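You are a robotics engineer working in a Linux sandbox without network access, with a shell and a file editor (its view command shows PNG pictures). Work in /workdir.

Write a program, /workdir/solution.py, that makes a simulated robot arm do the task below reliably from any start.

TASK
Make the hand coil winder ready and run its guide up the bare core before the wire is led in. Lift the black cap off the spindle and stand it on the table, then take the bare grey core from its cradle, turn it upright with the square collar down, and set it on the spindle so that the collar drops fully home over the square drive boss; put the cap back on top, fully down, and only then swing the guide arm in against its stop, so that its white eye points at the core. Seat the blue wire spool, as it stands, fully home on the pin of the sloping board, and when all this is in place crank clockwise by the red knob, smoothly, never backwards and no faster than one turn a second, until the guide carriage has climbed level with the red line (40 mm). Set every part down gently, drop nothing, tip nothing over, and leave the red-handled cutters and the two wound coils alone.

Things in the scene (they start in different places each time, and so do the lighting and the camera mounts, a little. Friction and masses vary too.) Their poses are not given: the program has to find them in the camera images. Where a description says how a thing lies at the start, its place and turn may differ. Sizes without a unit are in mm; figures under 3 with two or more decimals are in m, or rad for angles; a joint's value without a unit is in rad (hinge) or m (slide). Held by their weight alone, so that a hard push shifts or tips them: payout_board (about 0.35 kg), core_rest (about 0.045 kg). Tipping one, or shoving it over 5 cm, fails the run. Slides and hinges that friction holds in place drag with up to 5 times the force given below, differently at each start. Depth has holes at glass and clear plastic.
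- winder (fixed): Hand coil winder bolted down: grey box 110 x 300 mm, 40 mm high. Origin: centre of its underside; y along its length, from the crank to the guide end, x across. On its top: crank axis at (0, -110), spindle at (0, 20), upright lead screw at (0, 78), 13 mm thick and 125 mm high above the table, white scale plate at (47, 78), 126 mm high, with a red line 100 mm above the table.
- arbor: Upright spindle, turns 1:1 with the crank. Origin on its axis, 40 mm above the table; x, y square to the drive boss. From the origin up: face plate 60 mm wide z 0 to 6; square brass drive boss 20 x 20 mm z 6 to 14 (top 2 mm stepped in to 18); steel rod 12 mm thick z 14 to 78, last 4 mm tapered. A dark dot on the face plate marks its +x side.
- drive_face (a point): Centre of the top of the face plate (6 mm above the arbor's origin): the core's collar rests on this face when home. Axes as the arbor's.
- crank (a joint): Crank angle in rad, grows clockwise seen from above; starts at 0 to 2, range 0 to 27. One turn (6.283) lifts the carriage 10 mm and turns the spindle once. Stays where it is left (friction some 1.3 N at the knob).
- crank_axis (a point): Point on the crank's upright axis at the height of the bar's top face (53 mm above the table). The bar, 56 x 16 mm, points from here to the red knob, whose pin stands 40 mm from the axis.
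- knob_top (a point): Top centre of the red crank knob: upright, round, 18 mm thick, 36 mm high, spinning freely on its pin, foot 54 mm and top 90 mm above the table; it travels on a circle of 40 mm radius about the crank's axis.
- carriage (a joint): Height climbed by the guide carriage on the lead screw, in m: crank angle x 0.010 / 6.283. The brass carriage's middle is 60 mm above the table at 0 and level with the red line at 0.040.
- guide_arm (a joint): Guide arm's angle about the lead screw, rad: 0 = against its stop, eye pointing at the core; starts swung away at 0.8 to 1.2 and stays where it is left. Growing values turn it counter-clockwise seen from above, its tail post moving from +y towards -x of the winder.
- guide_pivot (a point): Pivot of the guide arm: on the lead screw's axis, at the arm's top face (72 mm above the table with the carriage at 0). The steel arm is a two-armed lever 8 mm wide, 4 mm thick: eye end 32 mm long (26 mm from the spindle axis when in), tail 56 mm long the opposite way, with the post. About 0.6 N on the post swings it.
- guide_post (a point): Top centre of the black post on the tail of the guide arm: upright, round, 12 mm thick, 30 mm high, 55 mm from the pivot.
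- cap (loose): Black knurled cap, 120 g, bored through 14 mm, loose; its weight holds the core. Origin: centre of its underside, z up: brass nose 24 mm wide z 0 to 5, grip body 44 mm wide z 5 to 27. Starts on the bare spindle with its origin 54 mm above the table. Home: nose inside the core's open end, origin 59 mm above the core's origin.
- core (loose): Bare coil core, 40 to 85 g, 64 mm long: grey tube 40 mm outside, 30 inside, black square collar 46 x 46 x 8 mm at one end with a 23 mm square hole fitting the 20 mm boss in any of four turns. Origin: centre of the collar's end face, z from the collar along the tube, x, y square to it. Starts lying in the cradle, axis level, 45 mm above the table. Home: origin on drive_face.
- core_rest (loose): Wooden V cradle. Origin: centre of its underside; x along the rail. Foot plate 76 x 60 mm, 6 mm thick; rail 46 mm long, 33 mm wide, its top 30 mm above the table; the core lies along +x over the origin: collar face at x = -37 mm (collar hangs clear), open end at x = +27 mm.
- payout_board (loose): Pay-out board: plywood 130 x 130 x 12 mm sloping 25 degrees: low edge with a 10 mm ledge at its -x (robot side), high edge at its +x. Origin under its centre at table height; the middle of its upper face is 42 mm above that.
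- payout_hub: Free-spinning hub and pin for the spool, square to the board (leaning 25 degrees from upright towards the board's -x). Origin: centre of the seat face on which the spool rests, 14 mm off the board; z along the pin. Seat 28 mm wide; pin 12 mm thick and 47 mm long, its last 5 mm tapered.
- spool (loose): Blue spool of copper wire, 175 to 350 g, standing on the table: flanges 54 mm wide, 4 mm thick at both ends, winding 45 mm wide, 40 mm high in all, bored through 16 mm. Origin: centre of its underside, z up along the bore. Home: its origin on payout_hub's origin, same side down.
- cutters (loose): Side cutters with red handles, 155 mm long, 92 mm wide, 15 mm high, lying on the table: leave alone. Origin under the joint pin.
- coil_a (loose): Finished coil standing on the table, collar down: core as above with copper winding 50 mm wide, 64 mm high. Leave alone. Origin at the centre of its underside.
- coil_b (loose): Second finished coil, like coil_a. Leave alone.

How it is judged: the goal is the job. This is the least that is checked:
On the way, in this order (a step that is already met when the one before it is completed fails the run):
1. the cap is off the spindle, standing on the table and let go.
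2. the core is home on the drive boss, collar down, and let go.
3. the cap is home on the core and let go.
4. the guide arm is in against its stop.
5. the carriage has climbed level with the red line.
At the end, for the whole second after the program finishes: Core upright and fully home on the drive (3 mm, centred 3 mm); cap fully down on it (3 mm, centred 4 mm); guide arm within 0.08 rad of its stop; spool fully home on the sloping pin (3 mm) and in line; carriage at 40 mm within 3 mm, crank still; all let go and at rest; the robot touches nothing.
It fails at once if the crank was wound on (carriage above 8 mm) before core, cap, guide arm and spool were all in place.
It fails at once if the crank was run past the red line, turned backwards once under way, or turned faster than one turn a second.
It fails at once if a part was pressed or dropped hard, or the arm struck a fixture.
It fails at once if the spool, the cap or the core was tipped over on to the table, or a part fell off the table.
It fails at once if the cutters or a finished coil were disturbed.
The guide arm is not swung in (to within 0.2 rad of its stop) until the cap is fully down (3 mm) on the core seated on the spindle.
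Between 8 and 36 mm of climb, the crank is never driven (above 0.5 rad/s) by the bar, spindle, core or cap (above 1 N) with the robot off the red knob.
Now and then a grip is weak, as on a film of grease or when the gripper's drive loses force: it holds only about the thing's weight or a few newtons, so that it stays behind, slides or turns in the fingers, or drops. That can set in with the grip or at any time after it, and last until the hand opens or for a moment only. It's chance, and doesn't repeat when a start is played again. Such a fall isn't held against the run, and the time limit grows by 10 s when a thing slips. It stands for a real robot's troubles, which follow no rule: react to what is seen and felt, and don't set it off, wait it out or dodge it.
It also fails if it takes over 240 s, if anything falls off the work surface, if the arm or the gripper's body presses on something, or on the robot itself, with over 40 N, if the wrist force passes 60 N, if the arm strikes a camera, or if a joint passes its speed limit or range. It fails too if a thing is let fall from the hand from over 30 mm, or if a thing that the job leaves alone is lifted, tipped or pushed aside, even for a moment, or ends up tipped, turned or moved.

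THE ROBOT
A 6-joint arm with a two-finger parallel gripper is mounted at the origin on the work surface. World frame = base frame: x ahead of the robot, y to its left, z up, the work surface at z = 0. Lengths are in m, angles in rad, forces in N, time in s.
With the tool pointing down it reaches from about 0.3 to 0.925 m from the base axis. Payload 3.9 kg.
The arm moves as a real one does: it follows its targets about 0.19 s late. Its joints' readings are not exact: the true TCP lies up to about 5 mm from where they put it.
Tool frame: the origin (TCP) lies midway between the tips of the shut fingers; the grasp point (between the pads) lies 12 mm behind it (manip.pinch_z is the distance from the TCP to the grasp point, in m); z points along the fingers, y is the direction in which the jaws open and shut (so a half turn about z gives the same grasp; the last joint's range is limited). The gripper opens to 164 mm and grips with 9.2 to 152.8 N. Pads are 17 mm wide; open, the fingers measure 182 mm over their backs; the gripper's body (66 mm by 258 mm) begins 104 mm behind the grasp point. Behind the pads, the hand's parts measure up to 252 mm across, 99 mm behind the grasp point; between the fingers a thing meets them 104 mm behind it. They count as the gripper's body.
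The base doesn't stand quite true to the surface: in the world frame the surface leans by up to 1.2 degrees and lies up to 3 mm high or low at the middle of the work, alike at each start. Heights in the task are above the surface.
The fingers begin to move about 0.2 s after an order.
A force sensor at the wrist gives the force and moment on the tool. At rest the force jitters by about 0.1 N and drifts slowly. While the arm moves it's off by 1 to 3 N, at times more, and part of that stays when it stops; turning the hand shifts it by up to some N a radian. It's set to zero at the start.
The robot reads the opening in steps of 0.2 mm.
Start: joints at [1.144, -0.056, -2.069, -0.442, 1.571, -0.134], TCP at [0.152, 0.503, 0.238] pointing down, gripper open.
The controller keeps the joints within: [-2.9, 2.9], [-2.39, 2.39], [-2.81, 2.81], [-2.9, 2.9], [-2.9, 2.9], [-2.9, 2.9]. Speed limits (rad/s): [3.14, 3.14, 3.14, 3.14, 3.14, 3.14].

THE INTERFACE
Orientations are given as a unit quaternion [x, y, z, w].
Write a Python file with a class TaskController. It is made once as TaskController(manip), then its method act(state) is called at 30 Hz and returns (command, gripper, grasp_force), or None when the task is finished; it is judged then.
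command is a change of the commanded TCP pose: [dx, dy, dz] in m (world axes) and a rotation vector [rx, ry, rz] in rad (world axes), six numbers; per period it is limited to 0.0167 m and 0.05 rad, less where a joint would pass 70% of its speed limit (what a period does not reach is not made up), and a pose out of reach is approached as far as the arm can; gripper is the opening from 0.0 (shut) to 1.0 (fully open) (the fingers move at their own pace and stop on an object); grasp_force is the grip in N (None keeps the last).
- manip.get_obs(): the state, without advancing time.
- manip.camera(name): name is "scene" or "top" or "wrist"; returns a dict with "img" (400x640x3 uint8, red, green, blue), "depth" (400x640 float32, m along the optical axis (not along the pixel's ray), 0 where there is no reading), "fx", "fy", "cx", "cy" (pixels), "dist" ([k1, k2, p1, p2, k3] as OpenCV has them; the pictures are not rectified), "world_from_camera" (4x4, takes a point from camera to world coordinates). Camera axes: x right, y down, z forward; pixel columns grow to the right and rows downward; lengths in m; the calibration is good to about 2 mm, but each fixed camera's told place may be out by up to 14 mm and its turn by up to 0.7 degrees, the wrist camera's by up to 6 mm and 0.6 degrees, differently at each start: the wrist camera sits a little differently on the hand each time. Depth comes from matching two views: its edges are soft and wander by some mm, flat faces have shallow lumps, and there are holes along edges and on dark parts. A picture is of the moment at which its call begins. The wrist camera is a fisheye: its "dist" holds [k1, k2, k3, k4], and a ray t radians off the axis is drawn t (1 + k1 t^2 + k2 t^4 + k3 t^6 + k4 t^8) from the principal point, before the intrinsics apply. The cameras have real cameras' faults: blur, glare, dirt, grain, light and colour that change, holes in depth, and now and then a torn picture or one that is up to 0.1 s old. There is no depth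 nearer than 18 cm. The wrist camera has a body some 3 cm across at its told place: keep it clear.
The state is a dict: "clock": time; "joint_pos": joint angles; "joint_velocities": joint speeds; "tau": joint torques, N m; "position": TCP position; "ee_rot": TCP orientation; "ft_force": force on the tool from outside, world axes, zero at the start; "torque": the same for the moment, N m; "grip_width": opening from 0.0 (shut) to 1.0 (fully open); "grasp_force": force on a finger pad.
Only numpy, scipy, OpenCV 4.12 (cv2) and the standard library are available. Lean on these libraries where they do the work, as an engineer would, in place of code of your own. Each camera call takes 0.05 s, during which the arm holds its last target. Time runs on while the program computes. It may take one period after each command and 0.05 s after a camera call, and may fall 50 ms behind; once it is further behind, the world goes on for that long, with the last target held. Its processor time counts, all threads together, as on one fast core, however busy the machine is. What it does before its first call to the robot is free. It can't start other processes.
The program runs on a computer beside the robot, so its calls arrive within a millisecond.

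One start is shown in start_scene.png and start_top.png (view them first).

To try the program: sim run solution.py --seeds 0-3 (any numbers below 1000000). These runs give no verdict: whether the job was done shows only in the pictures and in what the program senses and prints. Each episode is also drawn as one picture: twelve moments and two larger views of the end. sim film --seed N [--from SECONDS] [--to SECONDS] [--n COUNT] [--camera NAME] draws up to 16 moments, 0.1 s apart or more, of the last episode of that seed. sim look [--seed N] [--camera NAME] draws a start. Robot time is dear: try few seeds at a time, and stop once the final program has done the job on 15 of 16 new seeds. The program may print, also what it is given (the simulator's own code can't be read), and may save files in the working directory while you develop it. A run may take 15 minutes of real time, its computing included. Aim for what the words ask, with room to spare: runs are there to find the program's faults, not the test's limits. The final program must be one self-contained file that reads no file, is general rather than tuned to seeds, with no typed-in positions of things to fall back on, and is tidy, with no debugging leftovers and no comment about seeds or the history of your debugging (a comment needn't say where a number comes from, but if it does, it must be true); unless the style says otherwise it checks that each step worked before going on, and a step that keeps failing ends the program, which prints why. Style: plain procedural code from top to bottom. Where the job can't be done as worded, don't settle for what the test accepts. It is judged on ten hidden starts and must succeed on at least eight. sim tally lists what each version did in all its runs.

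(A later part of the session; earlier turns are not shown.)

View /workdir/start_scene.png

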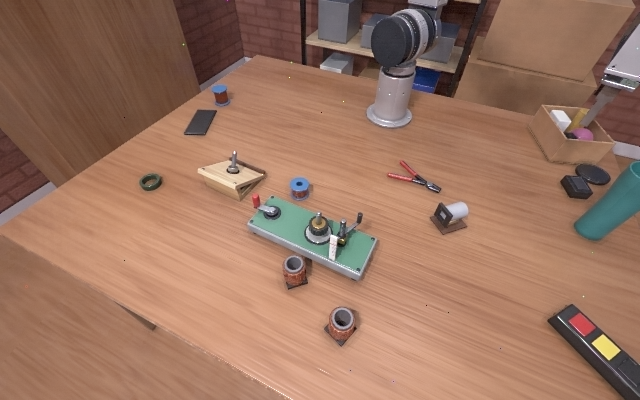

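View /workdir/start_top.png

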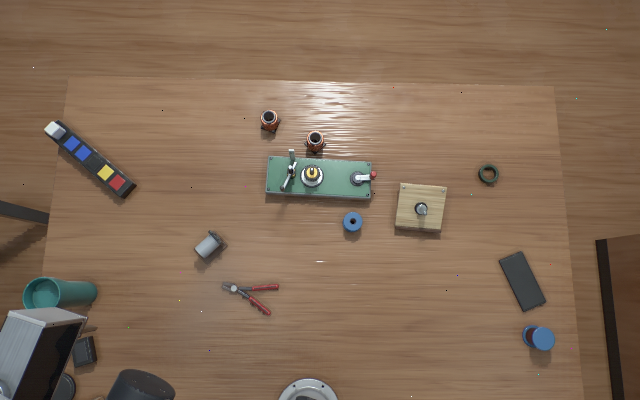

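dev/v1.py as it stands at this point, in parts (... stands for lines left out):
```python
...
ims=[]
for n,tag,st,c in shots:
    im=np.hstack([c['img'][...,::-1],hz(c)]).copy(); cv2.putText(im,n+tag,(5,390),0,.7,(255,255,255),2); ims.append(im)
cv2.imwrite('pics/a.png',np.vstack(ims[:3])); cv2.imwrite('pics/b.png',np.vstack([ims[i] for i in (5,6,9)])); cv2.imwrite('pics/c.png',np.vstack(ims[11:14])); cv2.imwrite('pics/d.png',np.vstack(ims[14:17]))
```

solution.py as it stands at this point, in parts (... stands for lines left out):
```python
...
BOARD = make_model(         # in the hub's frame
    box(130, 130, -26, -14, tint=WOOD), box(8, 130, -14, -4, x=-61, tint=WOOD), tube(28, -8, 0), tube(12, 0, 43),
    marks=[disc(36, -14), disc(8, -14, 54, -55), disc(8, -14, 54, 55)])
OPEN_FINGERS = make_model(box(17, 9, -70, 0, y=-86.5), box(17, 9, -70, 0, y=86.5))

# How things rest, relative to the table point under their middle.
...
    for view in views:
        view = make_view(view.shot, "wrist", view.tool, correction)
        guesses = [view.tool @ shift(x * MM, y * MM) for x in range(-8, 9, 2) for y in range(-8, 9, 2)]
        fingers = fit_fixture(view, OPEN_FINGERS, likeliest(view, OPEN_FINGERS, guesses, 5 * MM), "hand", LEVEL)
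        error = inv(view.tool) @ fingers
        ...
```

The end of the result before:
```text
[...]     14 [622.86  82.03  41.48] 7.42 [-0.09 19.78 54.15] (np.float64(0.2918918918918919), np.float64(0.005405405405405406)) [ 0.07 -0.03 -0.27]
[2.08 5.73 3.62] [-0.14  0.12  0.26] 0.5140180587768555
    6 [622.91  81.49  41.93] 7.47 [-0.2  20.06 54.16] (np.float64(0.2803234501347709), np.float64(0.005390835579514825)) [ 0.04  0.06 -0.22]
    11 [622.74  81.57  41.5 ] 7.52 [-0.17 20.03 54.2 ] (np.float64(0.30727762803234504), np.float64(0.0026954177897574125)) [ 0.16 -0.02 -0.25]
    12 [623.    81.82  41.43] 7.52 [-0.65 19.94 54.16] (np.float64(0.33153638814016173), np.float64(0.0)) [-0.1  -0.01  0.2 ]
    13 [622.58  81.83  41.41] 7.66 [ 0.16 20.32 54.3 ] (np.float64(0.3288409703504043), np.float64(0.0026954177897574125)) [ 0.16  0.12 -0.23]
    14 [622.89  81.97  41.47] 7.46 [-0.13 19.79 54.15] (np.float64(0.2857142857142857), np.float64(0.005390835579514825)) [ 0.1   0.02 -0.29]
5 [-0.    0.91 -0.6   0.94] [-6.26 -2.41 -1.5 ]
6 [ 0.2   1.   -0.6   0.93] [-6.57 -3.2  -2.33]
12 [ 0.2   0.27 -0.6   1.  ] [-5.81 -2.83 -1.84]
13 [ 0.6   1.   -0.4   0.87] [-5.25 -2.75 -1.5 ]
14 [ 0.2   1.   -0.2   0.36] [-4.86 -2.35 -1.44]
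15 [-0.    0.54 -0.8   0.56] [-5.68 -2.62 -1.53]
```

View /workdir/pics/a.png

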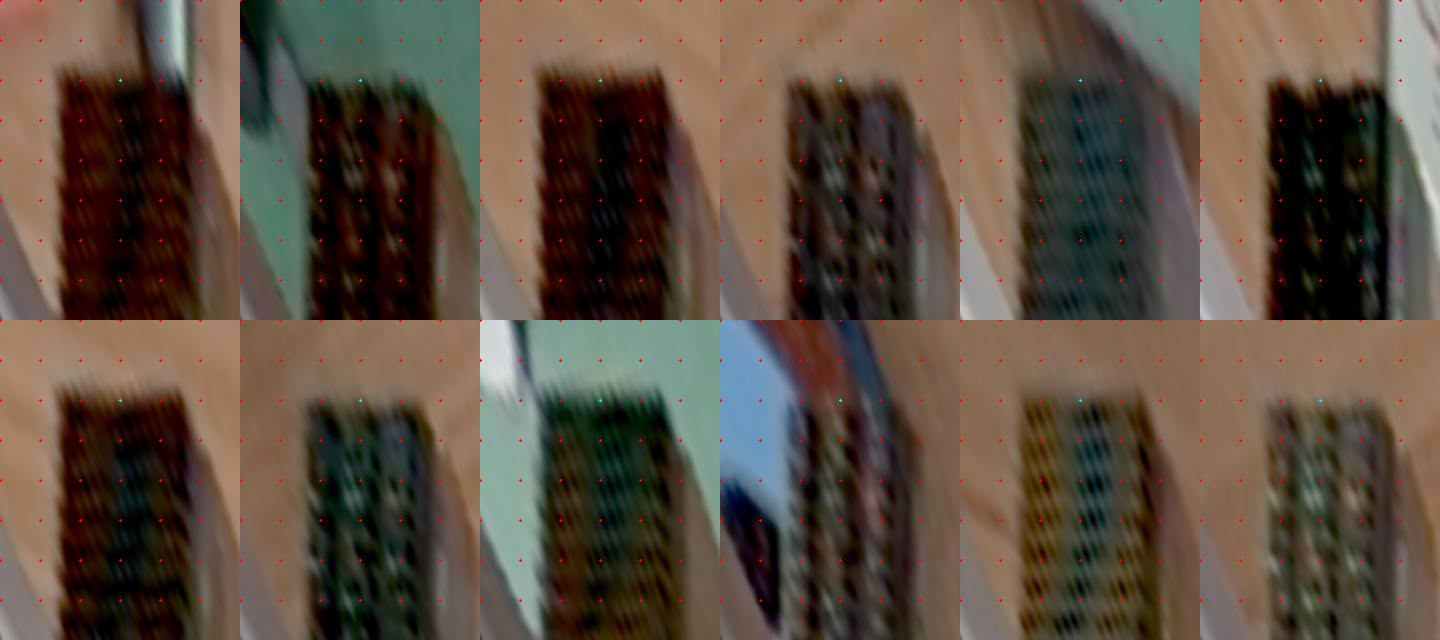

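```bash
cd /workdir; cat > dev/rev.py <<'EOF'
import sys,pickle,glob,os; sys.path.insert(0,'dev'); sys.path.insert(0,'.')
import numpy as np, cv2, viz, solution as S
from solution import *
np.set_printoptions(precision=2,suppress=True,linewidth=170)
bot.rays={}
def load(f=-1):
    if isinstance(f,int): f=sorted(glob.glob('data/r_*.pkl'))[f][:-4]
    L=pickle.load(open(f+'.pkl','rb')); L['shots']=[]
    with open(f+'.shots','rb') as h:
        while True:
            try: L['shots']+=pickle.load(h)
            except EOFError: break
    return L
def view_of(L,i,cam=None):
    n,st,s=L['shots'][i]
    if n!='wrist': return make_view(s,n)
    return make_view(s,n,tool_pose(st),L['corr'])
def fits(L,path='pics/a.png',t0=0,t1=999,size=300,n=6):
    ims=[]; F=L['fits']
    for k,(i,nm,p0,p1,cam,tool,t) in enumerate(F):
        if not t0<=t<=t1 or (k+1<len(F) and F[k+1][:2]==(i,nm)): continue
        v=view_of(L,i); m=getattr(S,nm)
        if nm=='OPEN_FINGERS': continue
        im=viz.overlay(S,v,[(m,p1)],size); su=support(v,m,p1)
        cv2.putText(im,'%d %s %.0fs %.2f/%.2f'%(i,nm,t,*su),(3,14),0,.45,(255,255,255),1,cv2.LINE_AA); ims.append(im)
        print('%5.1f %2d %-7s'%(t,i,nm),p1[:3,3]*1000,'z',np.degrees(p1[:2,2]),'yaw %.1f'%np.degrees(yaw_in(np.eye(4),p1)),'tool',(inv(tool)@p1)[:3,3]*1000,np.degrees((inv(tool)@p1)[:2,2]),np.array(su))
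    viz.sheet(ims,n,path)
def phases(L,t0=0,t1=999):
    import itertools
    for k,g in itertools.groupby(L['log'],lambda l:l[4].replace('/command','').replace('/pause','').replace('/settle','')):
        g=list(g); F=np.array([l[0]['ft_force'] for l in g]); t=g[0][0]['clock']
        if t0<=t<=t1: print('%6.1f %4.1f %-52s'%(t,g[-1][0]['clock']-t,k),'F',F.min(0).round(1),F.max(0).round(1),'gap %.1f %.1f'%(g[-1][0]['grip_width']*164,g[-1][0]['grasp_force']))
def trace(L,t0,t1,k=1):
    for l in L['log'][::k]:
        s=l[0]
        if t0<=s['clock']<=t1: print('%.2f'%s['clock'],s['position']*1000,(l[1][:3,3]-s['position'])*1000,s['ft_force'],s['torque'],'%.1f %.1f'%(s['grip_width']*164,s['grasp_force']),l[4][-25:])
def plot(L,path='pics/f.png',t0=0,t1=None):
    t=np.array([l[0]['clock'] for l in L['log']]); t1=t1 or t[-1]; W=1600; im=np.full((620,W,3),255,np.uint8); x=(t-t0)/(t1-t0)*W
    F=np.array([l[0]['ft_force'] for l in L['log']])
    for v in range(-15,16,5): cv2.line(im,(0,200-v*12),(W,200-v*12),(220,220,220))
    for s in np.arange(np.ceil(t0),t1,10 if t1-t0>40 else 1): X_=int((s-t0)/(t1-t0)*W); cv2.line(im,(X_,0),(X_,620),(220,220,220)); cv2.putText(im,'%d'%s,(X_,410),0,.4,(0,0,0))
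    pl=lambda y,c:cv2.polylines(im,[np.c_[x,y].astype(np.int32)],False,c)
    for a,c in enumerate([(0,0,255),(0,160,0),(255,0,0)]): pl(200-F[:,a]*12,c)
    pl(610-np.array([l[0]['grasp_force'] for l in L['log']])*2,(0,0,200)); pl(610-np.array([l[0]['grip_width'] for l in L['log']])*328,(0,140,0)); pl(610-np.array([l[0]['position'][2] for l in L['log']])*800,(200,0,0))
    cv2.imwrite(path,im)
EOF
time sim run dev/run.py --seeds 1; python3 -c "
exec(open('dev/rev.py').read()); L=load(); fits(L); phases(L); plot(L)"
```

```text
seed 1: ran (69.78 s, 2.19 s of it while the program computed)
  peaks (forces smoothed over 0.04 s; joint_speed as a share of its limit): {'wrist_N': 5.49, 'joint_speed': 0.34}
  printed:
      21.9 s  cap gap -0.00073919164979434
      26.0 s  boss -0.07792853011742853 crank -0.08777369420919431
      26.0 s  park_cap done
      47.4 s  core gap -3.949222854797024e-05
      48.8 s  seat_core done
      64.7 s  cap gap -4.605456542322048e-05
      66.1 s  replace_cap done
      68.2 s  stopped: the guide arm is not where it was
    saved /workdir/data/r_1799219633_342691
seed 1 drawn, picture: /workdir/pics/film_2_1.png
1 run
  6.4  1 WINDER  [625.49  61.76   1.86] z [-0.31  0.41] yaw 7.5 tool [ 80.85  77.58 193.69] [-0.35 -0.59] [0.73 0.02]
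  6.4  1 CRANK   [639.99 -45.74  55.8 ] z [-0.31  0.41] yaw 2.5 tool [ 83.92 185.86 139.47] [-0.35 -0.59] [0.67 0.08]
  8.6  3 WINDER  [625.48  62.19   1.15] z [-0.31  0.41] yaw 7.5 tool [ 29.57  -0.11 139.79] [0.   0.01] [0.56 0.  ]
  8.6  3 CAP     [622.48  82.15  55.16] z [-0.31  0.41] yaw 7.5 tool [ 9.81  0.02 85.63] [0.   0.01] [0.67 0.11]
 16.9  4 CAP     [622.1   82.71 129.81] z [-0.26  0.2 ] yaw -82.5 tool [-0.04 -0.15  6.1 ] [ 0.21 -0.  ] [0.68 0.01]
 19.1  5 CAP     [502.63  85.28  16.46] z [-0.31  0.2 ] yaw -82.5 tool [-0.15 -0.23  6.  ] [ 0.42 -0.  ] [0.68 0.01]
 23.5  6 CAP     [502.94  84.94   0.74] z [-0.32  0.43] yaw 0.0 tool [ 0.04 -0.71 65.33] [0.19 0.02] [0.82 0.09]
 26.0  7 WINDER  [625.41  62.32   1.22] z [-0.31  0.41] yaw 7.5 tool [ 69.9    0.31 150.23] [-0.   -0.03] [0.6 0. ]
 26.0  7 ARBOR   [622.59  82.34  41.05] z [-0.31  0.41] yaw 3.1 tool [ 49.99   0.29 110.25] [-0.   -0.03] [0.73 0.02]
 29.7  8 CORE    [446.89 317.58  43.64] z [-28.1   49.93] yaw 38.2 tool [60.18  1.38 99.87] [-40.61  -0.62] [0.61 0.03]
 30.8  9 CORE    [447.2  317.37  43.82] z [-28.18  49.89] yaw 59.4 tool [30.23 -0.25 68.27] [-40.51   0.09] [0.58 0.02]
 36.4 10 CORE    [447.39 317.27  68.65] z [-28.17  49.89] yaw 10.4 tool [29.61 -0.15 18.26] [-40.62  -0.  ] [0.49 0.01]
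 40.3 11 CORE    [622.08  83.12 137.05] z [-0.32  0.46] yaw 93.0 tool [29.81 -0.15 18.3 ] [-40.66  -0.  ] [0.51 0.  ]
 40.3 11 WINDER  [625.2   62.26   1.24] z [-0.09  0.58] yaw 8.5 tool [140.31  -1.35 100.01] [-40.73  -0.24] [0.45 0.01]
 40.3 11 ARBOR   [622.26  82.52  40.97] z [-0.09  0.58] yaw 94.0 tool [97.85  0.2  86.13] [-40.73  -0.24] [0.82 0.02]
 43.5 12 CORE    [622.2   82.71  64.98] z [-0.09  0.51] yaw 94.1 tool [29.77 -0.15 18.27] [-40.61  -0.  ] [0.5  0.01]
 43.5 12 ARBOR   [622.1   82.97  40.77] z [-0.09  0.58] yaw 94.0 tool [46.58 -0.05 35.69] [-40.66  -0.  ] [0.43 0.  ]
 48.8 13 CORE    [622.47  82.91  46.62] z [-0.47  0.39] yaw 93.9 tool [29.96 -0.64 68.04] [-40.5    0.41] [0.55 0.02]
 52.0 14 CAP     [502.77  84.87   0.59] z [-0.32  0.42] yaw 0.0 tool [ 9.87  0.4  60.45] [ 0.02 -0.04] [0.82 0.1 ]
 57.4 15 CAP     [502.62  85.15  10.26] z [-0.23  0.  ] yaw -82.5 tool [-0.27 -0.12  6.08] [0.41 0.  ] [0.7  0.01]
 59.6 16 CAP     [616.22 127.51 137.82] z [-0.37  0.74] yaw -82.5 tool [ 0.   -0.16  6.11] [0.08 0.  ] [0.68 0.02]
 59.6 16 WINDER  [625.53  62.4    1.21] z [-0.31  0.41] yaw 7.5 tool [ 63.72  -0.25 143.69] [ 0.41 -0.01] [0.46 0.  ]
 66.1 17 CAP     [622.63  83.19 106.27] z [-0.31  0.41] yaw -82.5 tool [-0.29 -0.5  50.62] [0.07 0.02] [0.85 0.02]
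 68.2 18 WINDER  [625.22  62.22   1.42] z [-0.31  0.41] yaw 7.2 tool [143.4   38.01 157.13] [ 0.01 -0.02] [0.38 0.  ]
 68.2 18 GUIDE   [614.5  140.38  73.11] z [-0.31  0.41] yaw 65.5 tool [74.64  0.49 84.82] [ 0.01 -0.02] [0.56 0.16]
   0.0  3.2 survey/travel/move                                   F [-2.5 -2.  -1.9] [2.9 2.8 3.9] gap 163.9 0.0
   3.2  0.3 survey/look                                          F [-0.7 -0.4 -1.1] [0.7 0.3 0.2] gap 163.9 0.0
   3.6  2.4 survey/travel/move                                   F [-1.7 -0.5 -1.3] [0.6 1.8 1. ] gap 163.9 0.0
   6.0  0.4 survey/look                                          F [-1.6  0.3 -0.2] [-0.2  1.1  0.4] gap 163.9 0.0
   6.4  1.7 park_cap/travel/move                                 F [-3.1 -1.3 -0.9] [0.9 1.9 2.4] gap 163.9 0.0
   8.2  0.4 park_cap/look                                        F [-1.5 -0.  -2.1] [-0.1  1.4  0.2] gap 163.9 0.0
   8.6  0.5 park_cap/pick_upright/grasp/move                     F [-1.   0.8 -0.1] [-0.6  1.5  0.4] gap 163.9 0.0
   9.2  0.7 park_cap/pick_upright/grasp/open_jaws                F [-0.8  0.2 -0.3] [0.1 1.  0.5] gap 58.7 0.0
  10.0  0.5 park_cap/pick_upright/grasp/resting_force            F [-0.7  0.7  0. ] [-0.4  1.   0.2] gap 56.0 0.0
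  10.5  2.4 park_cap/pick_upright/grasp/slide                    F [-1.5 -0.  -0.9] [0.2 1.6 1.2] gap 56.0 0.0
  12.9  0.5 park_cap/pick_upright/grasp/resting_force            F [-0.7  0.6 -0. ] [-0.3  0.9  0.2] gap 56.0 0.0
  13.4  1.0 park_cap/pick_upright/grasp/close_jaws               F [-0.8  0.6  0.1] [-0.4  0.8  0.3] gap 43.9 30.0
  14.4  2.1 park_cap/pick_upright/slide                          F [-1.3 -0.1 -3.1] [2.2 1.4 0.3] gap 43.9 30.0
  16.6  0.3 park_cap/pick_upright/look                           F [-0.8  0.7 -1.3] [-0.6  0.9 -0.9] gap 43.9 30.0
  16.9  1.6 park_cap/move                                        F [-2.9 -0.5 -3.1] [1.7 2.6 1.4] gap 43.9 30.0
  18.5  0.5 park_cap/look                                        F [-1.8 -0.  -2.8] [-0.3  1.3 -1. ] gap 43.9 30.0
  19.1  0.6 park_cap/lower_onto/resting_force                    F [-0.6  0.3 -1.2] [-0.3  0.5 -1.1] gap 43.9 30.0
  19.7  1.8 park_cap/lower_onto/slide                            F [-1.5  0.1 -1.9] [-0.2  1.2  2.9] gap 43.9 30.0
  21.6  0.3 park_cap/lower_onto                                  F [-2.   0.5  4.5] [-1.7  0.8  5.2] gap 43.9 30.0
  21.9  0.3 park_cap/let_go/open_jaws                            F [-1.4  0.6 -0.3] [-0.5  0.9  5.7] gap 51.5 0.0
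  22.2  0.8 park_cap/let_go/move                                 F [-1.1 -0.5 -0.7] [0.4 1.4 1.3] gap 54.0 0.0
  23.0  0.4 park_cap/look                                        F [-0.9  0.4 -0.2] [-0.1  1.5  0.5] gap 54.0 0.0
  23.5  2.1 park_cap/travel/move                                 F [-2.3 -1.9 -1.6] [1.8 2.2 2.1] gap 54.0 0.0
  25.6  0.4 park_cap/look                                        F [-0.8  0.2 -1.4] [-0.1  1.   0.1] gap 54.0 0.0
  26.0  3.1 seat_core/travel/move                                F [-2.4 -1.7 -2.2] [1.5 3.7 2.5] gap 54.0 0.0
  29.2  0.5 seat_core/look                                       F [-2.1 -0.2 -3. ] [-0.3  1.3 -0.2] gap 54.0 0.0
  29.7  0.6 seat_core/move                                       F [-1.9  0.5 -0.9] [0.5 2.2 0.5] gap 54.0 0.0
  30.4  0.4 seat_core/look                                       F [-1.  -0.8 -0.8] [ 0.9  0.9 -0.1] gap 54.0 0.0
  30.8  0.4 seat_core/grasp/move                                 F [-0.7  0.7 -0.3] [-0.6  1.  -0.2] gap 54.0 0.0
  31.2  0.0 seat_core/grasp/open_jaws                            F [-0.8  0.9 -0.2] [-0.8  0.9 -0.2] gap 54.0 0.0
  31.3  0.5 seat_core/grasp/resting_force                        F [-0.9  0.6 -0.4] [-0.6  0.8 -0.1] gap 51.9 0.0
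  31.8  1.9 seat_core/grasp/slide                                F [-1.5  0.3 -1. ] [-0.4  1.4  0.3] gap 51.9 0.0
  33.7  0.5 seat_core/grasp/resting_force                        F [-0.9  0.6 -0.4] [-0.6  0.9 -0.2] gap 51.9 0.0
  34.2  1.0 seat_core/grasp/close_jaws                           F [-1.   0.5 -0.4] [-0.7  1.   0. ] gap 39.6 40.0
  35.2  0.9 seat_core/slide                                      F [-1.2  0.1 -1.2] [-0.1  1.1  0.1] gap 39.6 40.0
  36.1  0.3 seat_core/look                                       F [-1.2  0.5 -1. ] [-0.8  0.7 -0.7] gap 39.6 40.0
  36.4  3.5 seat_core/travel/move                                F [-3.8 -1.3 -3.7] [2.3 4.8 1.8] gap 39.6 40.0
  39.9  0.4 seat_core/look                                       F [-1.1 -0.5 -1.7] [-0.3  0.6 -0.1] gap 39.6 40.0
  40.3  0.5 seat_core/move                                       F [-0.9  0.1 -0.3] [-0.2  1.1  0.6] gap 39.6 40.0
  40.8  0.5 seat_core/resting_force                              F [-0.8  0.2 -1.1] [-0.2  1.2  0.2] gap 39.6 40.0
  41.4  1.7 seat_core/slide                                      F [-1.5 -0.4 -0.8] [0.1 1.2 0.6] gap 39.6 40.0
  43.2  0.3 seat_core/look                                       F [-1.1  0.3 -0.7] [-0.6  0.7 -0.3] gap 39.6 40.0
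  43.5  0.4 seat_core/move                                       F [-0.7  0.1 -0.5] [-0.3  0.5  0.4] gap 39.6 40.0
  43.9  0.6 seat_core/lower_onto/resting_force                   F [-0.8 -0.1 -0.5] [-0.2  0.6  0.3] gap 39.6 40.0
  44.5  2.5 seat_core/lower_onto/slide                           F [-1.6 -0.2 -0.8] [-0.3  0.7  3.6] gap 39.6 40.0
  47.0  0.3 seat_core/lower_onto                                 F [-1.8  0.1  4.1] [-1.6  0.3  4.5] gap 39.6 40.0
  47.4  0.3 seat_core/let_go/open_jaws                           F [-1.7 -0.3  0.3] [0.3 0.3 4.9] gap 43.4 0.0
  47.6  0.6 seat_core/let_go/move                                F [-1.1 -0.8 -0.8] [0.9 1.3 0.9] gap 45.7 0.0
  48.3  0.4 seat_core/look                                       F [-0.9 -0.6 -0. ] [-0.4  0.3  1. ] gap 45.7 0.0
  48.8  2.6 replace_cap/travel/move                              F [-2.4 -1.4 -1.8] [1.4 2.9 3. ] gap 45.7 0.0
  51.4  0.5 replace_cap/look                                     F [-0.9 -0.4 -1.2] [0.4 1.  0.5] gap 45.7 0.0
  52.0  0.4 replace_cap/pick_upright/grasp/move                  F [-0.8  0.6  0.1] [-0.1  1.9  0.5] gap 45.7 0.0
  52.4  0.1 replace_cap/pick_upright/grasp/open_jaws             F [-1.1  0.7  0.1] [-0.3  1.4  0.4] gap 53.3 0.0
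  52.5  0.5 replace_cap/pick_upright/grasp/resting_force         F [-0.9 -0.1  0.1] [-0.5  0.9  0.5] gap 56.0 0.0
  53.0  2.0 replace_cap/pick_upright/grasp/slide                 F [-1.4 -0.6 -0.6] [-0.   1.4  1.3] gap 56.0 0.0
  55.0  0.5 replace_cap/pick_upright/grasp/resting_force         F [-0.7  0.8 -0. ] [-0.5  1.   0.2] gap 56.0 0.0
  55.5  1.0 replace_cap/pick_upright/grasp/close_jaws            F [-0.9  0.9 -0. ] [-0.5  1.   0.3] gap 43.9 30.0
  56.5  0.5 replace_cap/pick_upright/slide                       F [-1.   0.5 -1.8] [-0.2  1.2  0.3] gap 43.9 30.0
  57.1  0.3 replace_cap/pick_upright/look                        F [-0.7  0.7 -1.4] [-0.4  1.  -0.8] gap 43.9 30.0
  57.4  1.7 replace_cap/move                                     F [-2.3 -1.2 -3. ] [0.4 2.2 1.4] gap 43.9 30.0
  59.1  0.4 replace_cap/look                                     F [-0.7  0.6 -1.4] [ 2.1  2.  -0.3] gap 43.9 30.0
  59.6  1.0 replace_cap/move                                     F [-1.8 -1.2 -1.8] [ 0.6  2.5 -0.1] gap 43.9 30.0
  60.6  0.6 replace_cap/lower_onto/resting_force                 F [-1.2  0.2 -1.6] [-0.5  1.2 -0.9] gap 43.9 30.0
  61.2  3.2 replace_cap/lower_onto/slide                         F [-1.6  0.2 -1.5] [-0.1  1.   2.3] gap 43.9 30.0
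  64.4  0.3 replace_cap/lower_onto                               F [-1.8  0.3  3.3] [-1.7  0.4  3.5] gap 43.9 30.0
  64.7  0.3 replace_cap/let_go/open_jaws                         F [-1.3  0.3  0.3] [-0.   0.8  5.9] gap 51.5 0.0
  65.1  0.6 replace_cap/let_go/move                              F [-1.3 -0.2 -1.8] [0.5 1.6 0.7] gap 54.0 0.0
  65.7  0.4 replace_cap/look                                     F [-1.1  0.2 -0.1] [0.4 1.4 1.6] gap 54.0 0.0
  66.1  1.6 swing_guide_in/travel/move                           F [-2.3 -2.7 -0.7] [1.3 2.6 1.3] gap 30.0 0.0
  67.8  0.4 swing_guide_in/look                                  F [-1.1 -0.1 -0.5] [-0.2  0.5  0.4] gap 30.0 0.0
  68.2  0.0                                                      F [-0.4  0.5  0.3] [-0.4  0.5  0.3] gap 30.0 0.0

real	3m51.848s
user	0m0.060s
sys	0m0.018s
```

View /workdir/pics/a.png

View /workdir/pics/film_2_1.png

```bash
cd /workdir; python3 -c "
exec(open('dev/rev.py').read()); L=load(); trace(L,21.2,22.2); print(); trace(L,46.6,47.6); print(); trace(L,13.4,14.4,2)"
```

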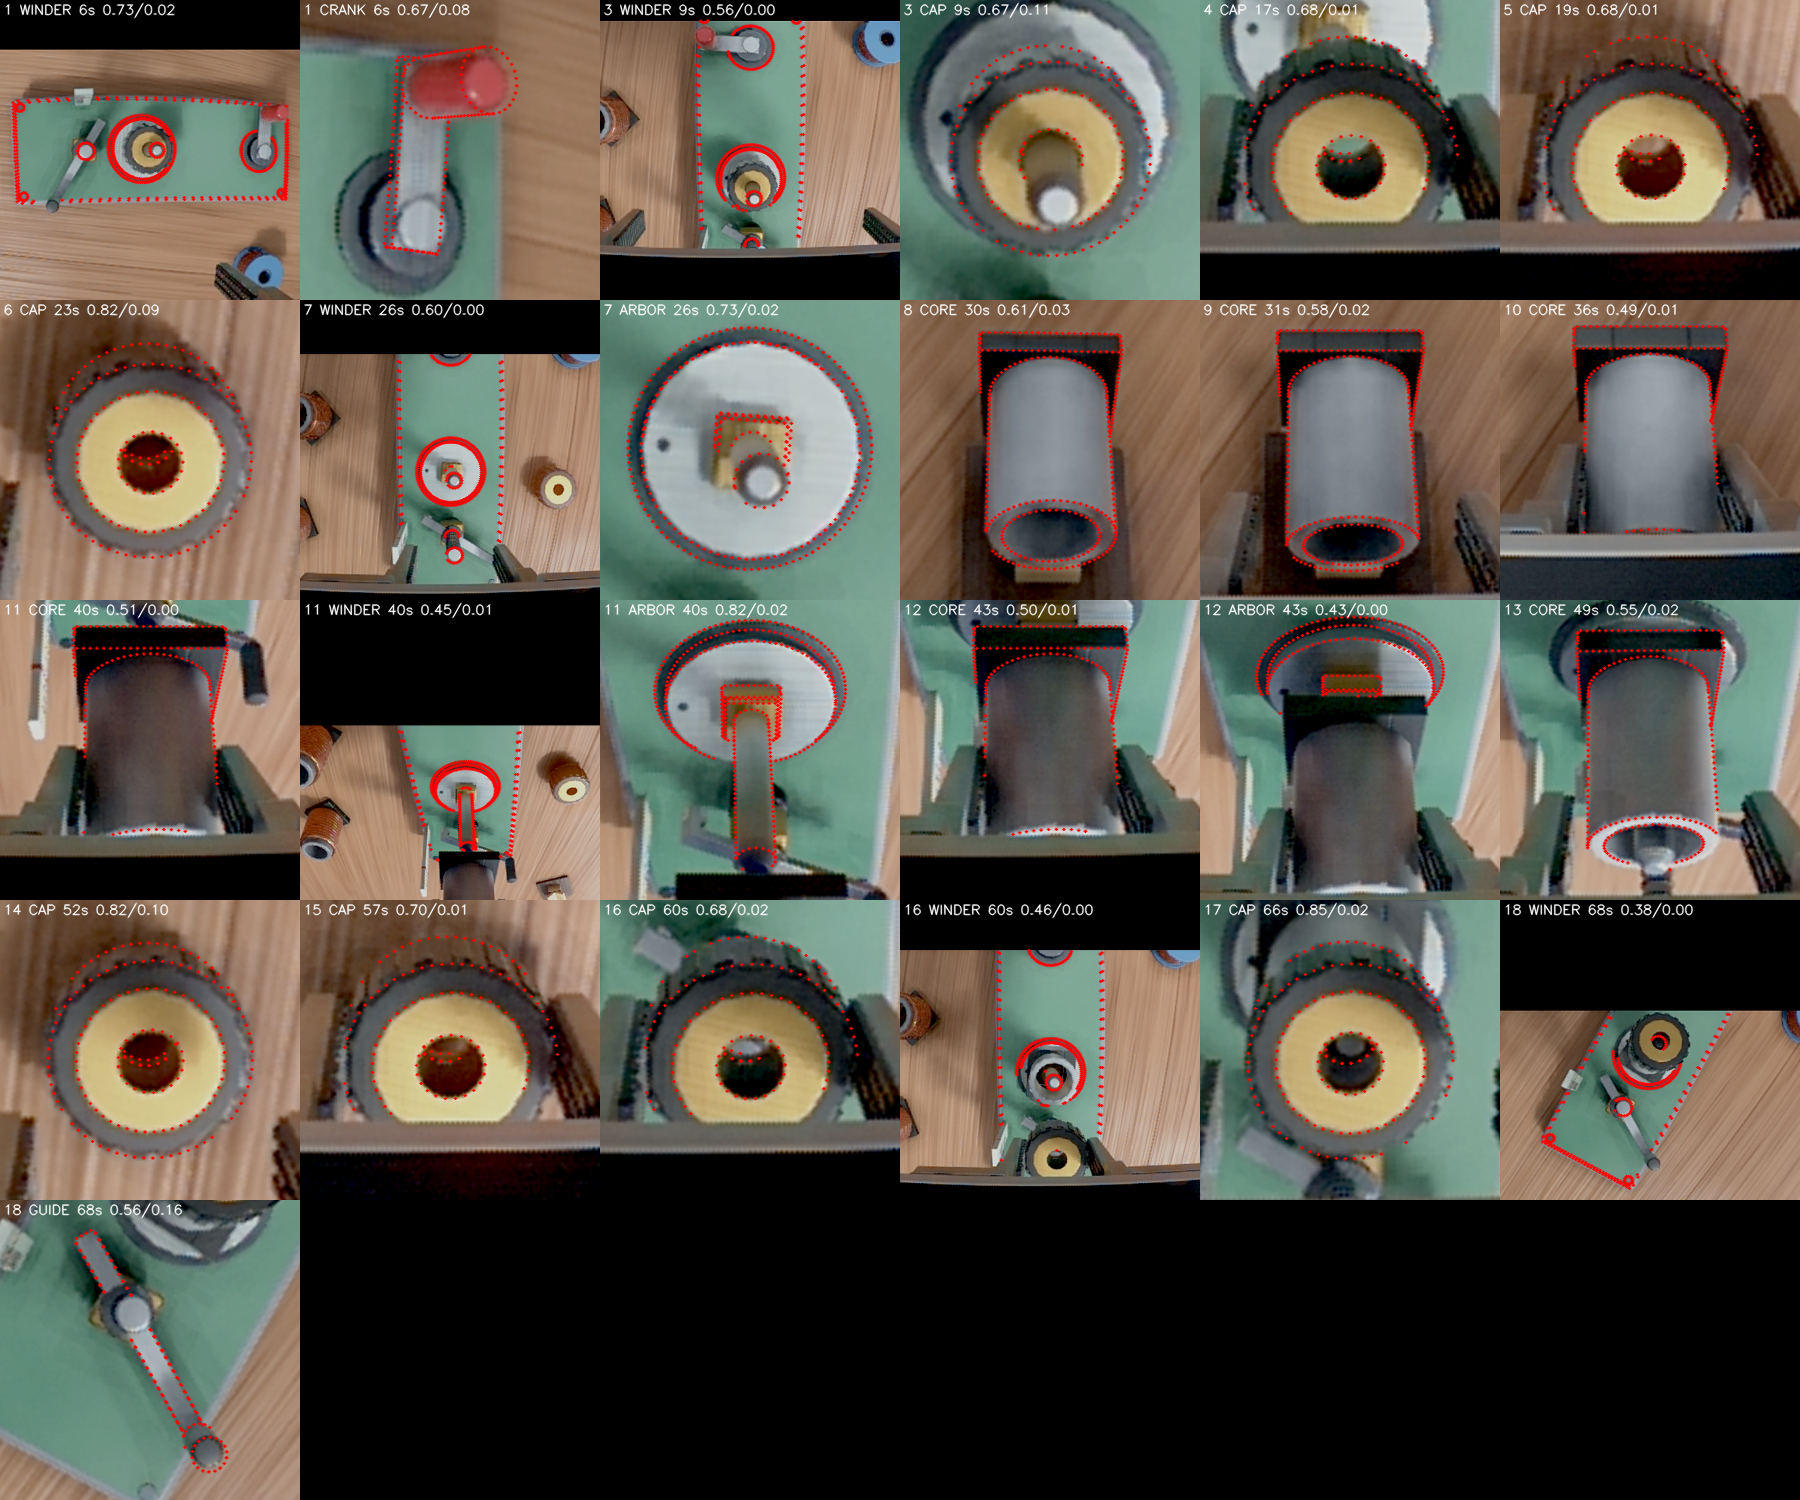

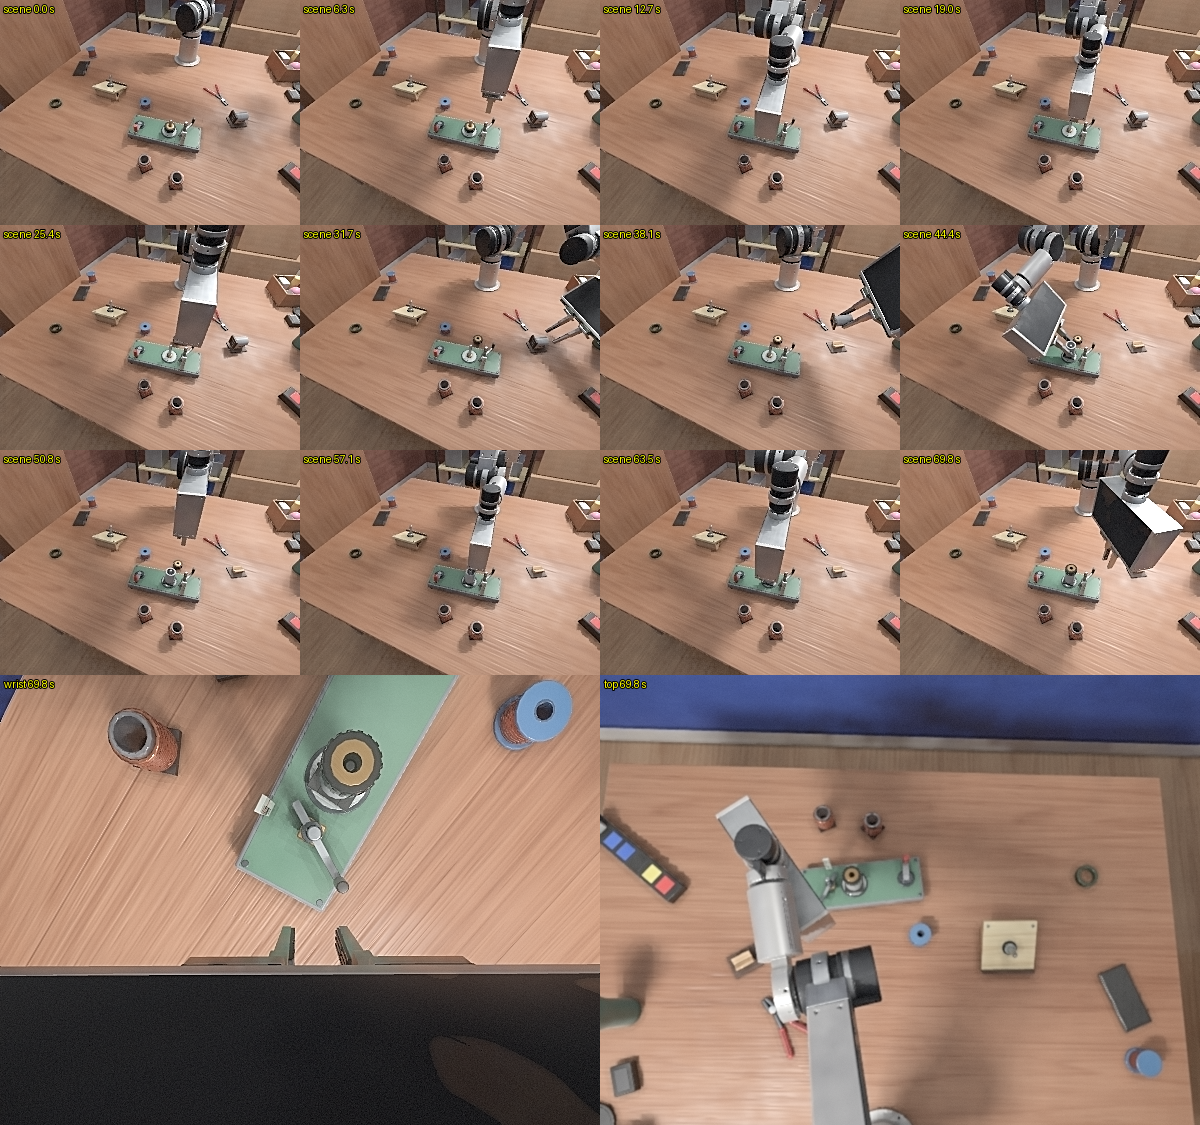

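```text
21.23 [502.35  85.03   7.58] [ 0.11  0.04 -0.67] [-0.58  0.4  -1.42] [-0.    0.01 -0.01] 43.9 30.0 /lower_onto/slide/command
21.26 [502.35  85.02   7.45] [ 0.11  0.04 -0.66] [-0.55  0.69 -1.26] [-0.    0.02 -0.01] 43.9 30.0 /lower_onto/slide/command
21.29 [502.35  85.03   7.31] [ 0.11  0.04 -0.67] [-0.36  0.76 -1.18] [-0.01  0.01 -0.01] 43.9 30.0 /lower_onto/slide/command
21.32 [502.34  85.03   7.18] [ 0.12  0.03 -0.66] [-0.54  0.64 -1.19] [ 0.    0.02 -0.02] 43.9 30.0 /lower_onto/slide/command
21.36 [502.35  85.03   7.04] [ 0.12  0.03 -0.66] [-0.56  0.63 -1.23] [-0.    0.01 -0.01] 43.9 30.0 /lower_onto/slide/command
21.39 [502.35  85.03   6.91] [ 0.12  0.03 -0.66] [-0.71  0.59 -1.07] [-0.    0.02 -0.01] 43.9 30.0 /lower_onto/slide/command
21.43 [502.35  85.03   6.78] [ 0.12  0.03 -0.67] [-0.5   0.63 -1.  ] [-0.01  0.01 -0.01] 43.9 30.0 /lower_onto/slide/command
21.46 [502.35  85.03   6.64] [ 0.12  0.03 -0.66] [-0.69  0.75 -0.93] [-0.    0.01 -0.01] 43.9 30.0 /lower_onto/slide/command
21.49 [502.35  85.03   6.51] [ 0.12  0.03 -0.66] [-0.74  0.66 -1.16] [-0.    0.02 -0.01] 43.9 30.0 /lower_onto/slide/command
21.52 [502.39  85.01   6.41] [ 0.08  0.05 -0.56] [-1.47  0.45  1.56] [-0.04  0.21 -0.01] 43.9 30.0 /lower_onto/slide/command
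21.56 [502.52  85.01   6.4 ] [-0.06  0.05 -0.  ] [-1.47  0.56  2.89] [-0.    0.27 -0.01] 43.9 30.0 /lower_onto/slide/command
21.59 [502.66  85.01   6.39] [-0.2   0.05  0.01] [-1.71  0.64  4.53] [-0.01  0.37 -0.01] 43.9 30.0 park_cap/lower_onto/pause
21.62 [502.75  85.02   6.38] [-0.29  0.05  0.02] [-1.9   0.53  5.15] [-0.    0.42 -0.01] 43.9 30.0 park_cap/lower_onto/pause
21.66 [502.76  85.02   6.38] [-0.3   0.04  0.01] [-1.89  0.72  4.97] [-0.    0.4  -0.01] 43.9 30.0 park_cap/lower_onto/pause
21.69 [502.77  85.02   6.38] [-0.31  0.04  0.01] [-1.92  0.79  5.06] [-0.01  0.41 -0.02] 43.9 30.0 park_cap/lower_onto/pause
21.73 [502.76  85.02   6.38] [-0.3   0.04  0.02] [-1.98  0.6   5.09] [-0.    0.41 -0.01] 43.9 30.0 park_cap/lower_onto/pause
21.76 [502.76  85.02   6.38] [-0.3   0.04  0.02] [-1.94  0.75  5.09] [-0.01  0.41 -0.02] 43.9 30.0 park_cap/lower_onto/pause
21.79 [502.76  85.02   6.38] [-0.3   0.04  0.01] [-1.85  0.77  4.98] [-0.    0.42 -0.02] 43.9 30.0 park_cap/lower_onto/pause
21.82 [502.76  85.02   6.38] [-0.3   0.04  0.02] [-1.89  0.71  5.07] [-0.01  0.41 -0.01] 43.9 30.0 park_cap/lower_onto/pause
21.86 [502.76  85.02   6.38] [-0.3   0.04  0.02] [-1.89  0.75  5.19] [ 0.01  0.4  -0.01] 43.9 30.0 park_cap/lower_onto/pause
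21.89 [502.76  85.02   6.38] [-0.3   0.04  0.02] [-1.38  0.66  5.54] [ 0.    0.26 -0.01] 43.9 30.0 park_cap/let_go/open_jaws
21.93 [502.76  85.02   6.37] [-0.3   0.04  0.02] [-1.36  0.63  5.56] [ 0.01  0.26 -0.02] 43.9 30.0 park_cap/let_go/open_jaws
21.96 [502.76  85.02   6.38] [-0.3   0.04  0.02] [-1.33  0.69  5.62] [ 0.01  0.25 -0.02] 43.9 30.0 park_cap/let_go/open_jaws
21.99 [502.76  85.02   6.38] [-0.3   0.04  0.02] [-1.33  0.68  5.67] [ 0.    0.25 -0.01] 43.9 30.0 park_cap/let_go/open_jaws
22.02 [502.76  85.02   6.38] [-0.3   0.04  0.02] [-1.39  0.7   5.67] [ 0.    0.25 -0.01] 43.9 30.0 park_cap/let_go/open_jaws
22.06 [502.76  85.02   6.38] [-0.3   0.04  0.02] [-1.4   0.71  5.52] [ 0.    0.26 -0.01] 43.9 30.0 park_cap/let_go/open_jaws
22.09 [502.76  85.02   6.37] [-0.3   0.04  0.02] [-1.36  0.71  5.62] [ 0.    0.25 -0.02] 43.9 30.0 park_cap/let_go/open_jaws
22.12 [502.66  85.01   6.3 ] [-0.2   0.05  0.1 ] [-0.59  0.73 -0.25] [-0.01  0.04 -0.01] 45.5 0.0 park_cap/let_go/open_jaws
22.16 [502.41  85.01   6.13] [0.05 0.05 0.27] [-0.52  0.87 -0.19] [ 0.    0.03 -0.01] 48.8 0.0 park_cap/let_go/open_jaws
22.19 [502.28  85.     6.04] [0.18 0.06 0.36] [-0.65  0.86 -0.16] [ 0.01  0.02 -0.02] 51.5 0.0 park_cap/let_go/open_jaws

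46.62 [621.26  91.5   82.06] [ 0.04 -0.11 -0.78] [-0.78  0.04 -0.36] [-1.84 -0.12 -0.  ] 39.6 40.0 /lower_onto/slide/command
46.65 [621.26  91.51  81.92] [ 0.04 -0.11 -0.78] [-0.67  0.11 -0.48] [-1.85 -0.12 -0.  ] 39.6 40.0 /lower_onto/slide/command
46.68 [621.26  91.5   81.79] [ 0.04 -0.11 -0.78] [-0.78  0.29 -0.4 ] [-1.84 -0.12 -0.  ] 39.6 40.0 /lower_onto/slide/command
46.72 [621.26  91.51  81.66] [ 0.04 -0.11 -0.78] [-0.57  0.21 -0.55] [-1.84 -0.12 -0.  ] 39.6 40.0 /lower_onto/slide/command
46.75 [621.26  91.51  81.52] [ 0.04 -0.11 -0.78] [-0.6  -0.04 -0.26] [-1.84 -0.12 -0.  ] 39.6 40.0 /lower_onto/slide/command
46.78 [621.26  91.51  81.39] [ 0.05 -0.12 -0.78] [-0.48  0.05 -0.38] [-1.84 -0.13 -0.  ] 39.6 40.0 /lower_onto/slide/command
46.82 [621.26  91.51  81.26] [ 0.04 -0.12 -0.78] [-0.46  0.23 -0.36] [-1.84 -0.12 -0.01] 39.6 40.0 /lower_onto/slide/command
46.85 [621.26  91.51  81.12] [ 0.05 -0.12 -0.78] [-0.52  0.38 -0.32] [-1.84 -0.13 -0.  ] 39.6 40.0 /lower_onto/slide/command
46.88 [621.26  91.51  80.99] [ 0.04 -0.12 -0.78] [-0.51  0.38 -0.35] [-1.85 -0.13 -0.  ] 39.6 40.0 /lower_onto/slide/command
46.92 [621.26  91.51  80.85] [ 0.05 -0.12 -0.78] [-0.45  0.35 -0.21] [-1.84 -0.12 -0.01] 39.6 40.0 /lower_onto/slide/command
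46.95 [621.26  91.51  80.73] [ 0.04 -0.12 -0.79] [-0.9   0.5   0.31] [-1.72 -0.1   0.02] 39.6 40.0 /lower_onto/slide/command
46.98 [621.34  91.5   80.68] [-0.04 -0.12 -0.74] [-1.43  0.56  2.74] [-1.28  0.02  0.13] 39.6 40.0 /lower_onto/slide/command
47.02 [621.45  91.47  80.66] [-0.14 -0.08  0.  ] [-1.58  0.57  3.61] [-1.1   0.07  0.17] 39.6 40.0 /lower_onto/slide/command
47.05 [621.55  91.47  80.64] [-0.25 -0.08  0.01] [-1.62  0.33  4.11] [-1.02  0.1   0.2 ] 39.6 40.0 eat_core/lower_onto/pause
47.08 [621.62  91.48  80.63] [-0.32 -0.09  0.02] [-1.59  0.3   4.48] [-0.98  0.1   0.2 ] 39.6 40.0 eat_core/lower_onto/pause
47.12 [621.63  91.48  80.64] [-0.32 -0.09  0.02] [-1.73  0.23  4.34] [-1.01  0.11  0.2 ] 39.6 40.0 eat_core/lower_onto/pause
47.15 [621.63  91.48  80.64] [-0.32 -0.09  0.02] [-1.68  0.18  4.22] [-1.02  0.1   0.2 ] 39.6 40.0 eat_core/lower_onto/pause
47.18 [621.63  91.48  80.64] [-0.32 -0.09  0.02] [-1.66  0.09  4.27] [-1.01  0.1   0.19] 39.6 40.0 eat_core/lower_onto/pause
47.22 [621.63  91.48  80.64] [-0.32 -0.09  0.02] [-1.77  0.21  4.31] [-1.01  0.1   0.19] 39.6 40.0 eat_core/lower_onto/pause
47.25 [621.63  91.48  80.64] [-0.33 -0.09  0.02] [-1.7   0.29  4.25] [-1.01  0.1   0.2 ] 39.6 40.0 eat_core/lower_onto/pause
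47.28 [621.63  91.48  80.64] [-0.32 -0.09  0.02] [-1.74  0.26  4.29] [-1.01  0.1   0.2 ] 39.6 40.0 eat_core/lower_onto/pause
47.32 [621.63  91.48  80.64] [-0.32 -0.09  0.02] [-1.67  0.23  4.31] [-1.01  0.1   0.19] 39.6 40.0 eat_core/lower_onto/pause
47.35 [621.63  91.48  80.64] [-0.32 -0.09  0.02] [-1.65  0.17  4.37] [-1.02  0.09  0.19] 39.6 40.0 eat_core/let_go/open_jaws
47.38 [621.61  91.49  80.64] [-0.31 -0.1   0.02] [-1.07 -0.    4.32] [-1.03 -0.04  0.08] 39.6 40.0 eat_core/let_go/open_jaws
47.42 [621.6   91.49  80.63] [-0.3  -0.1   0.02] [-0.68 -0.15  4.5 ] [-1.04 -0.12  0.02] 39.6 40.0 eat_core/let_go/open_jaws
47.45 [621.59  91.49  80.63] [-0.29 -0.1   0.03] [-0.42 -0.18  4.53] [-1.04 -0.2  -0.05] 39.6 40.0 eat_core/let_go/open_jaws
47.48 [621.59  91.49  80.63] [-0.28 -0.1   0.03] [-0.09 -0.27  4.43] [-1.05 -0.27 -0.1 ] 39.6 40.0 eat_core/let_go/open_jaws
47.52 [621.57  91.5   80.62] [-0.27 -0.11  0.03] [ 0.17 -0.25  4.73] [-1.03 -0.32 -0.14] 39.6 40.0 eat_core/let_go/open_jaws
47.55 [621.56  91.51  80.62] [-0.26 -0.12  0.04] [ 0.34 -0.26  4.93] [-0.97 -0.35 -0.17] 39.6 40.0 eat_core/let_go/open_jaws
47.58 [621.41  91.51  80.49] [-0.11 -0.12  0.16] [-0.25  0.08  0.28] [-1.69 -0.14 -0.03] 41.4 0.0 eat_core/let_go/open_jaws

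13.46 [622.35  82.14  61.  ] [0.08 0.05 0.16] [-0.5   0.69  0.17] [-0.02  0.01 -0.01] 56.0 0.0 /grasp/close_jaws/command
13.53 [622.36  82.14  61.  ] [0.08 0.05 0.16] [-0.53  0.69  0.07] [-0.02  0.01 -0.01] 56.0 0.0 /grasp/close_jaws/command
13.59 [622.35  82.14  60.99] [0.08 0.05 0.17] [-0.48  0.62  0.22] [-0.01  0.01 -0.01] 56.0 0.0 /grasp/close_jaws/command
13.66 [622.35  82.14  60.99] [0.08 0.05 0.17] [-0.52  0.68  0.11] [-0.02 -0.01 -0.01] 51.1 0.0 /grasp/close_jaws/command
13.72 [622.35  82.14  60.99] [0.08 0.05 0.17] [-0.68  0.68  0.25] [-0.02  0.06 -0.01] 44.3 10.0 /grasp/close_jaws/command
13.79 [622.35  82.14  60.99] [0.09 0.05 0.17] [-0.7   0.74  0.15] [-0.02  0.06 -0.01] 44.3 10.0 /grasp/close_jaws/command
13.86 [622.35  82.14  60.98] [0.09 0.05 0.18] [-0.7   0.77  0.15] [-0.02  0.06 -0.01] 44.3 10.0 /grasp/close_jaws/command
13.93 [622.35  82.14  60.99] [0.08 0.05 0.17] [-0.74  0.76  0.15] [-0.02  0.06 -0.01] 44.3 10.0 /grasp/close_jaws/command
13.99 [622.35  82.14  60.99] [0.08 0.05 0.17] [-0.68  0.67  0.24] [-0.02  0.07 -0.02] 43.9 30.0 /grasp/close_jaws/command
14.06 [622.35  82.14  60.99] [0.08 0.05 0.17] [-0.7   0.73  0.15] [-0.02  0.06 -0.01] 43.9 30.0 /grasp/close_jaws/command
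14.12 [622.35  82.14  60.99] [0.08 0.05 0.17] [-0.69  0.74  0.23] [-0.02  0.06 -0.01] 43.9 30.0 /grasp/close_jaws/command
14.19 [622.35  82.14  60.98] [0.09 0.05 0.17] [-0.77  0.69  0.3 ] [-0.02  0.06 -0.01] 43.9 30.0 /grasp/close_jaws/command
14.26 [622.34  82.14  60.98] [0.09 0.05 0.18] [-0.76  0.59  0.25] [-0.03  0.06 -0.01] 43.9 30.0 /grasp/close_jaws/command
14.32 [622.35  82.14  60.98] [0.09 0.05 0.17] [-0.73  0.73  0.25] [-0.02  0.07 -0.01] 43.9 30.0 /grasp/close_jaws/command
14.39 [622.35  82.14  60.99] [0.08 0.05 0.4 ] [-0.72  0.7   0.2 ] [-0.02  0.07 -0.01] 43.9 30.0 ick_upright/slide/command
```

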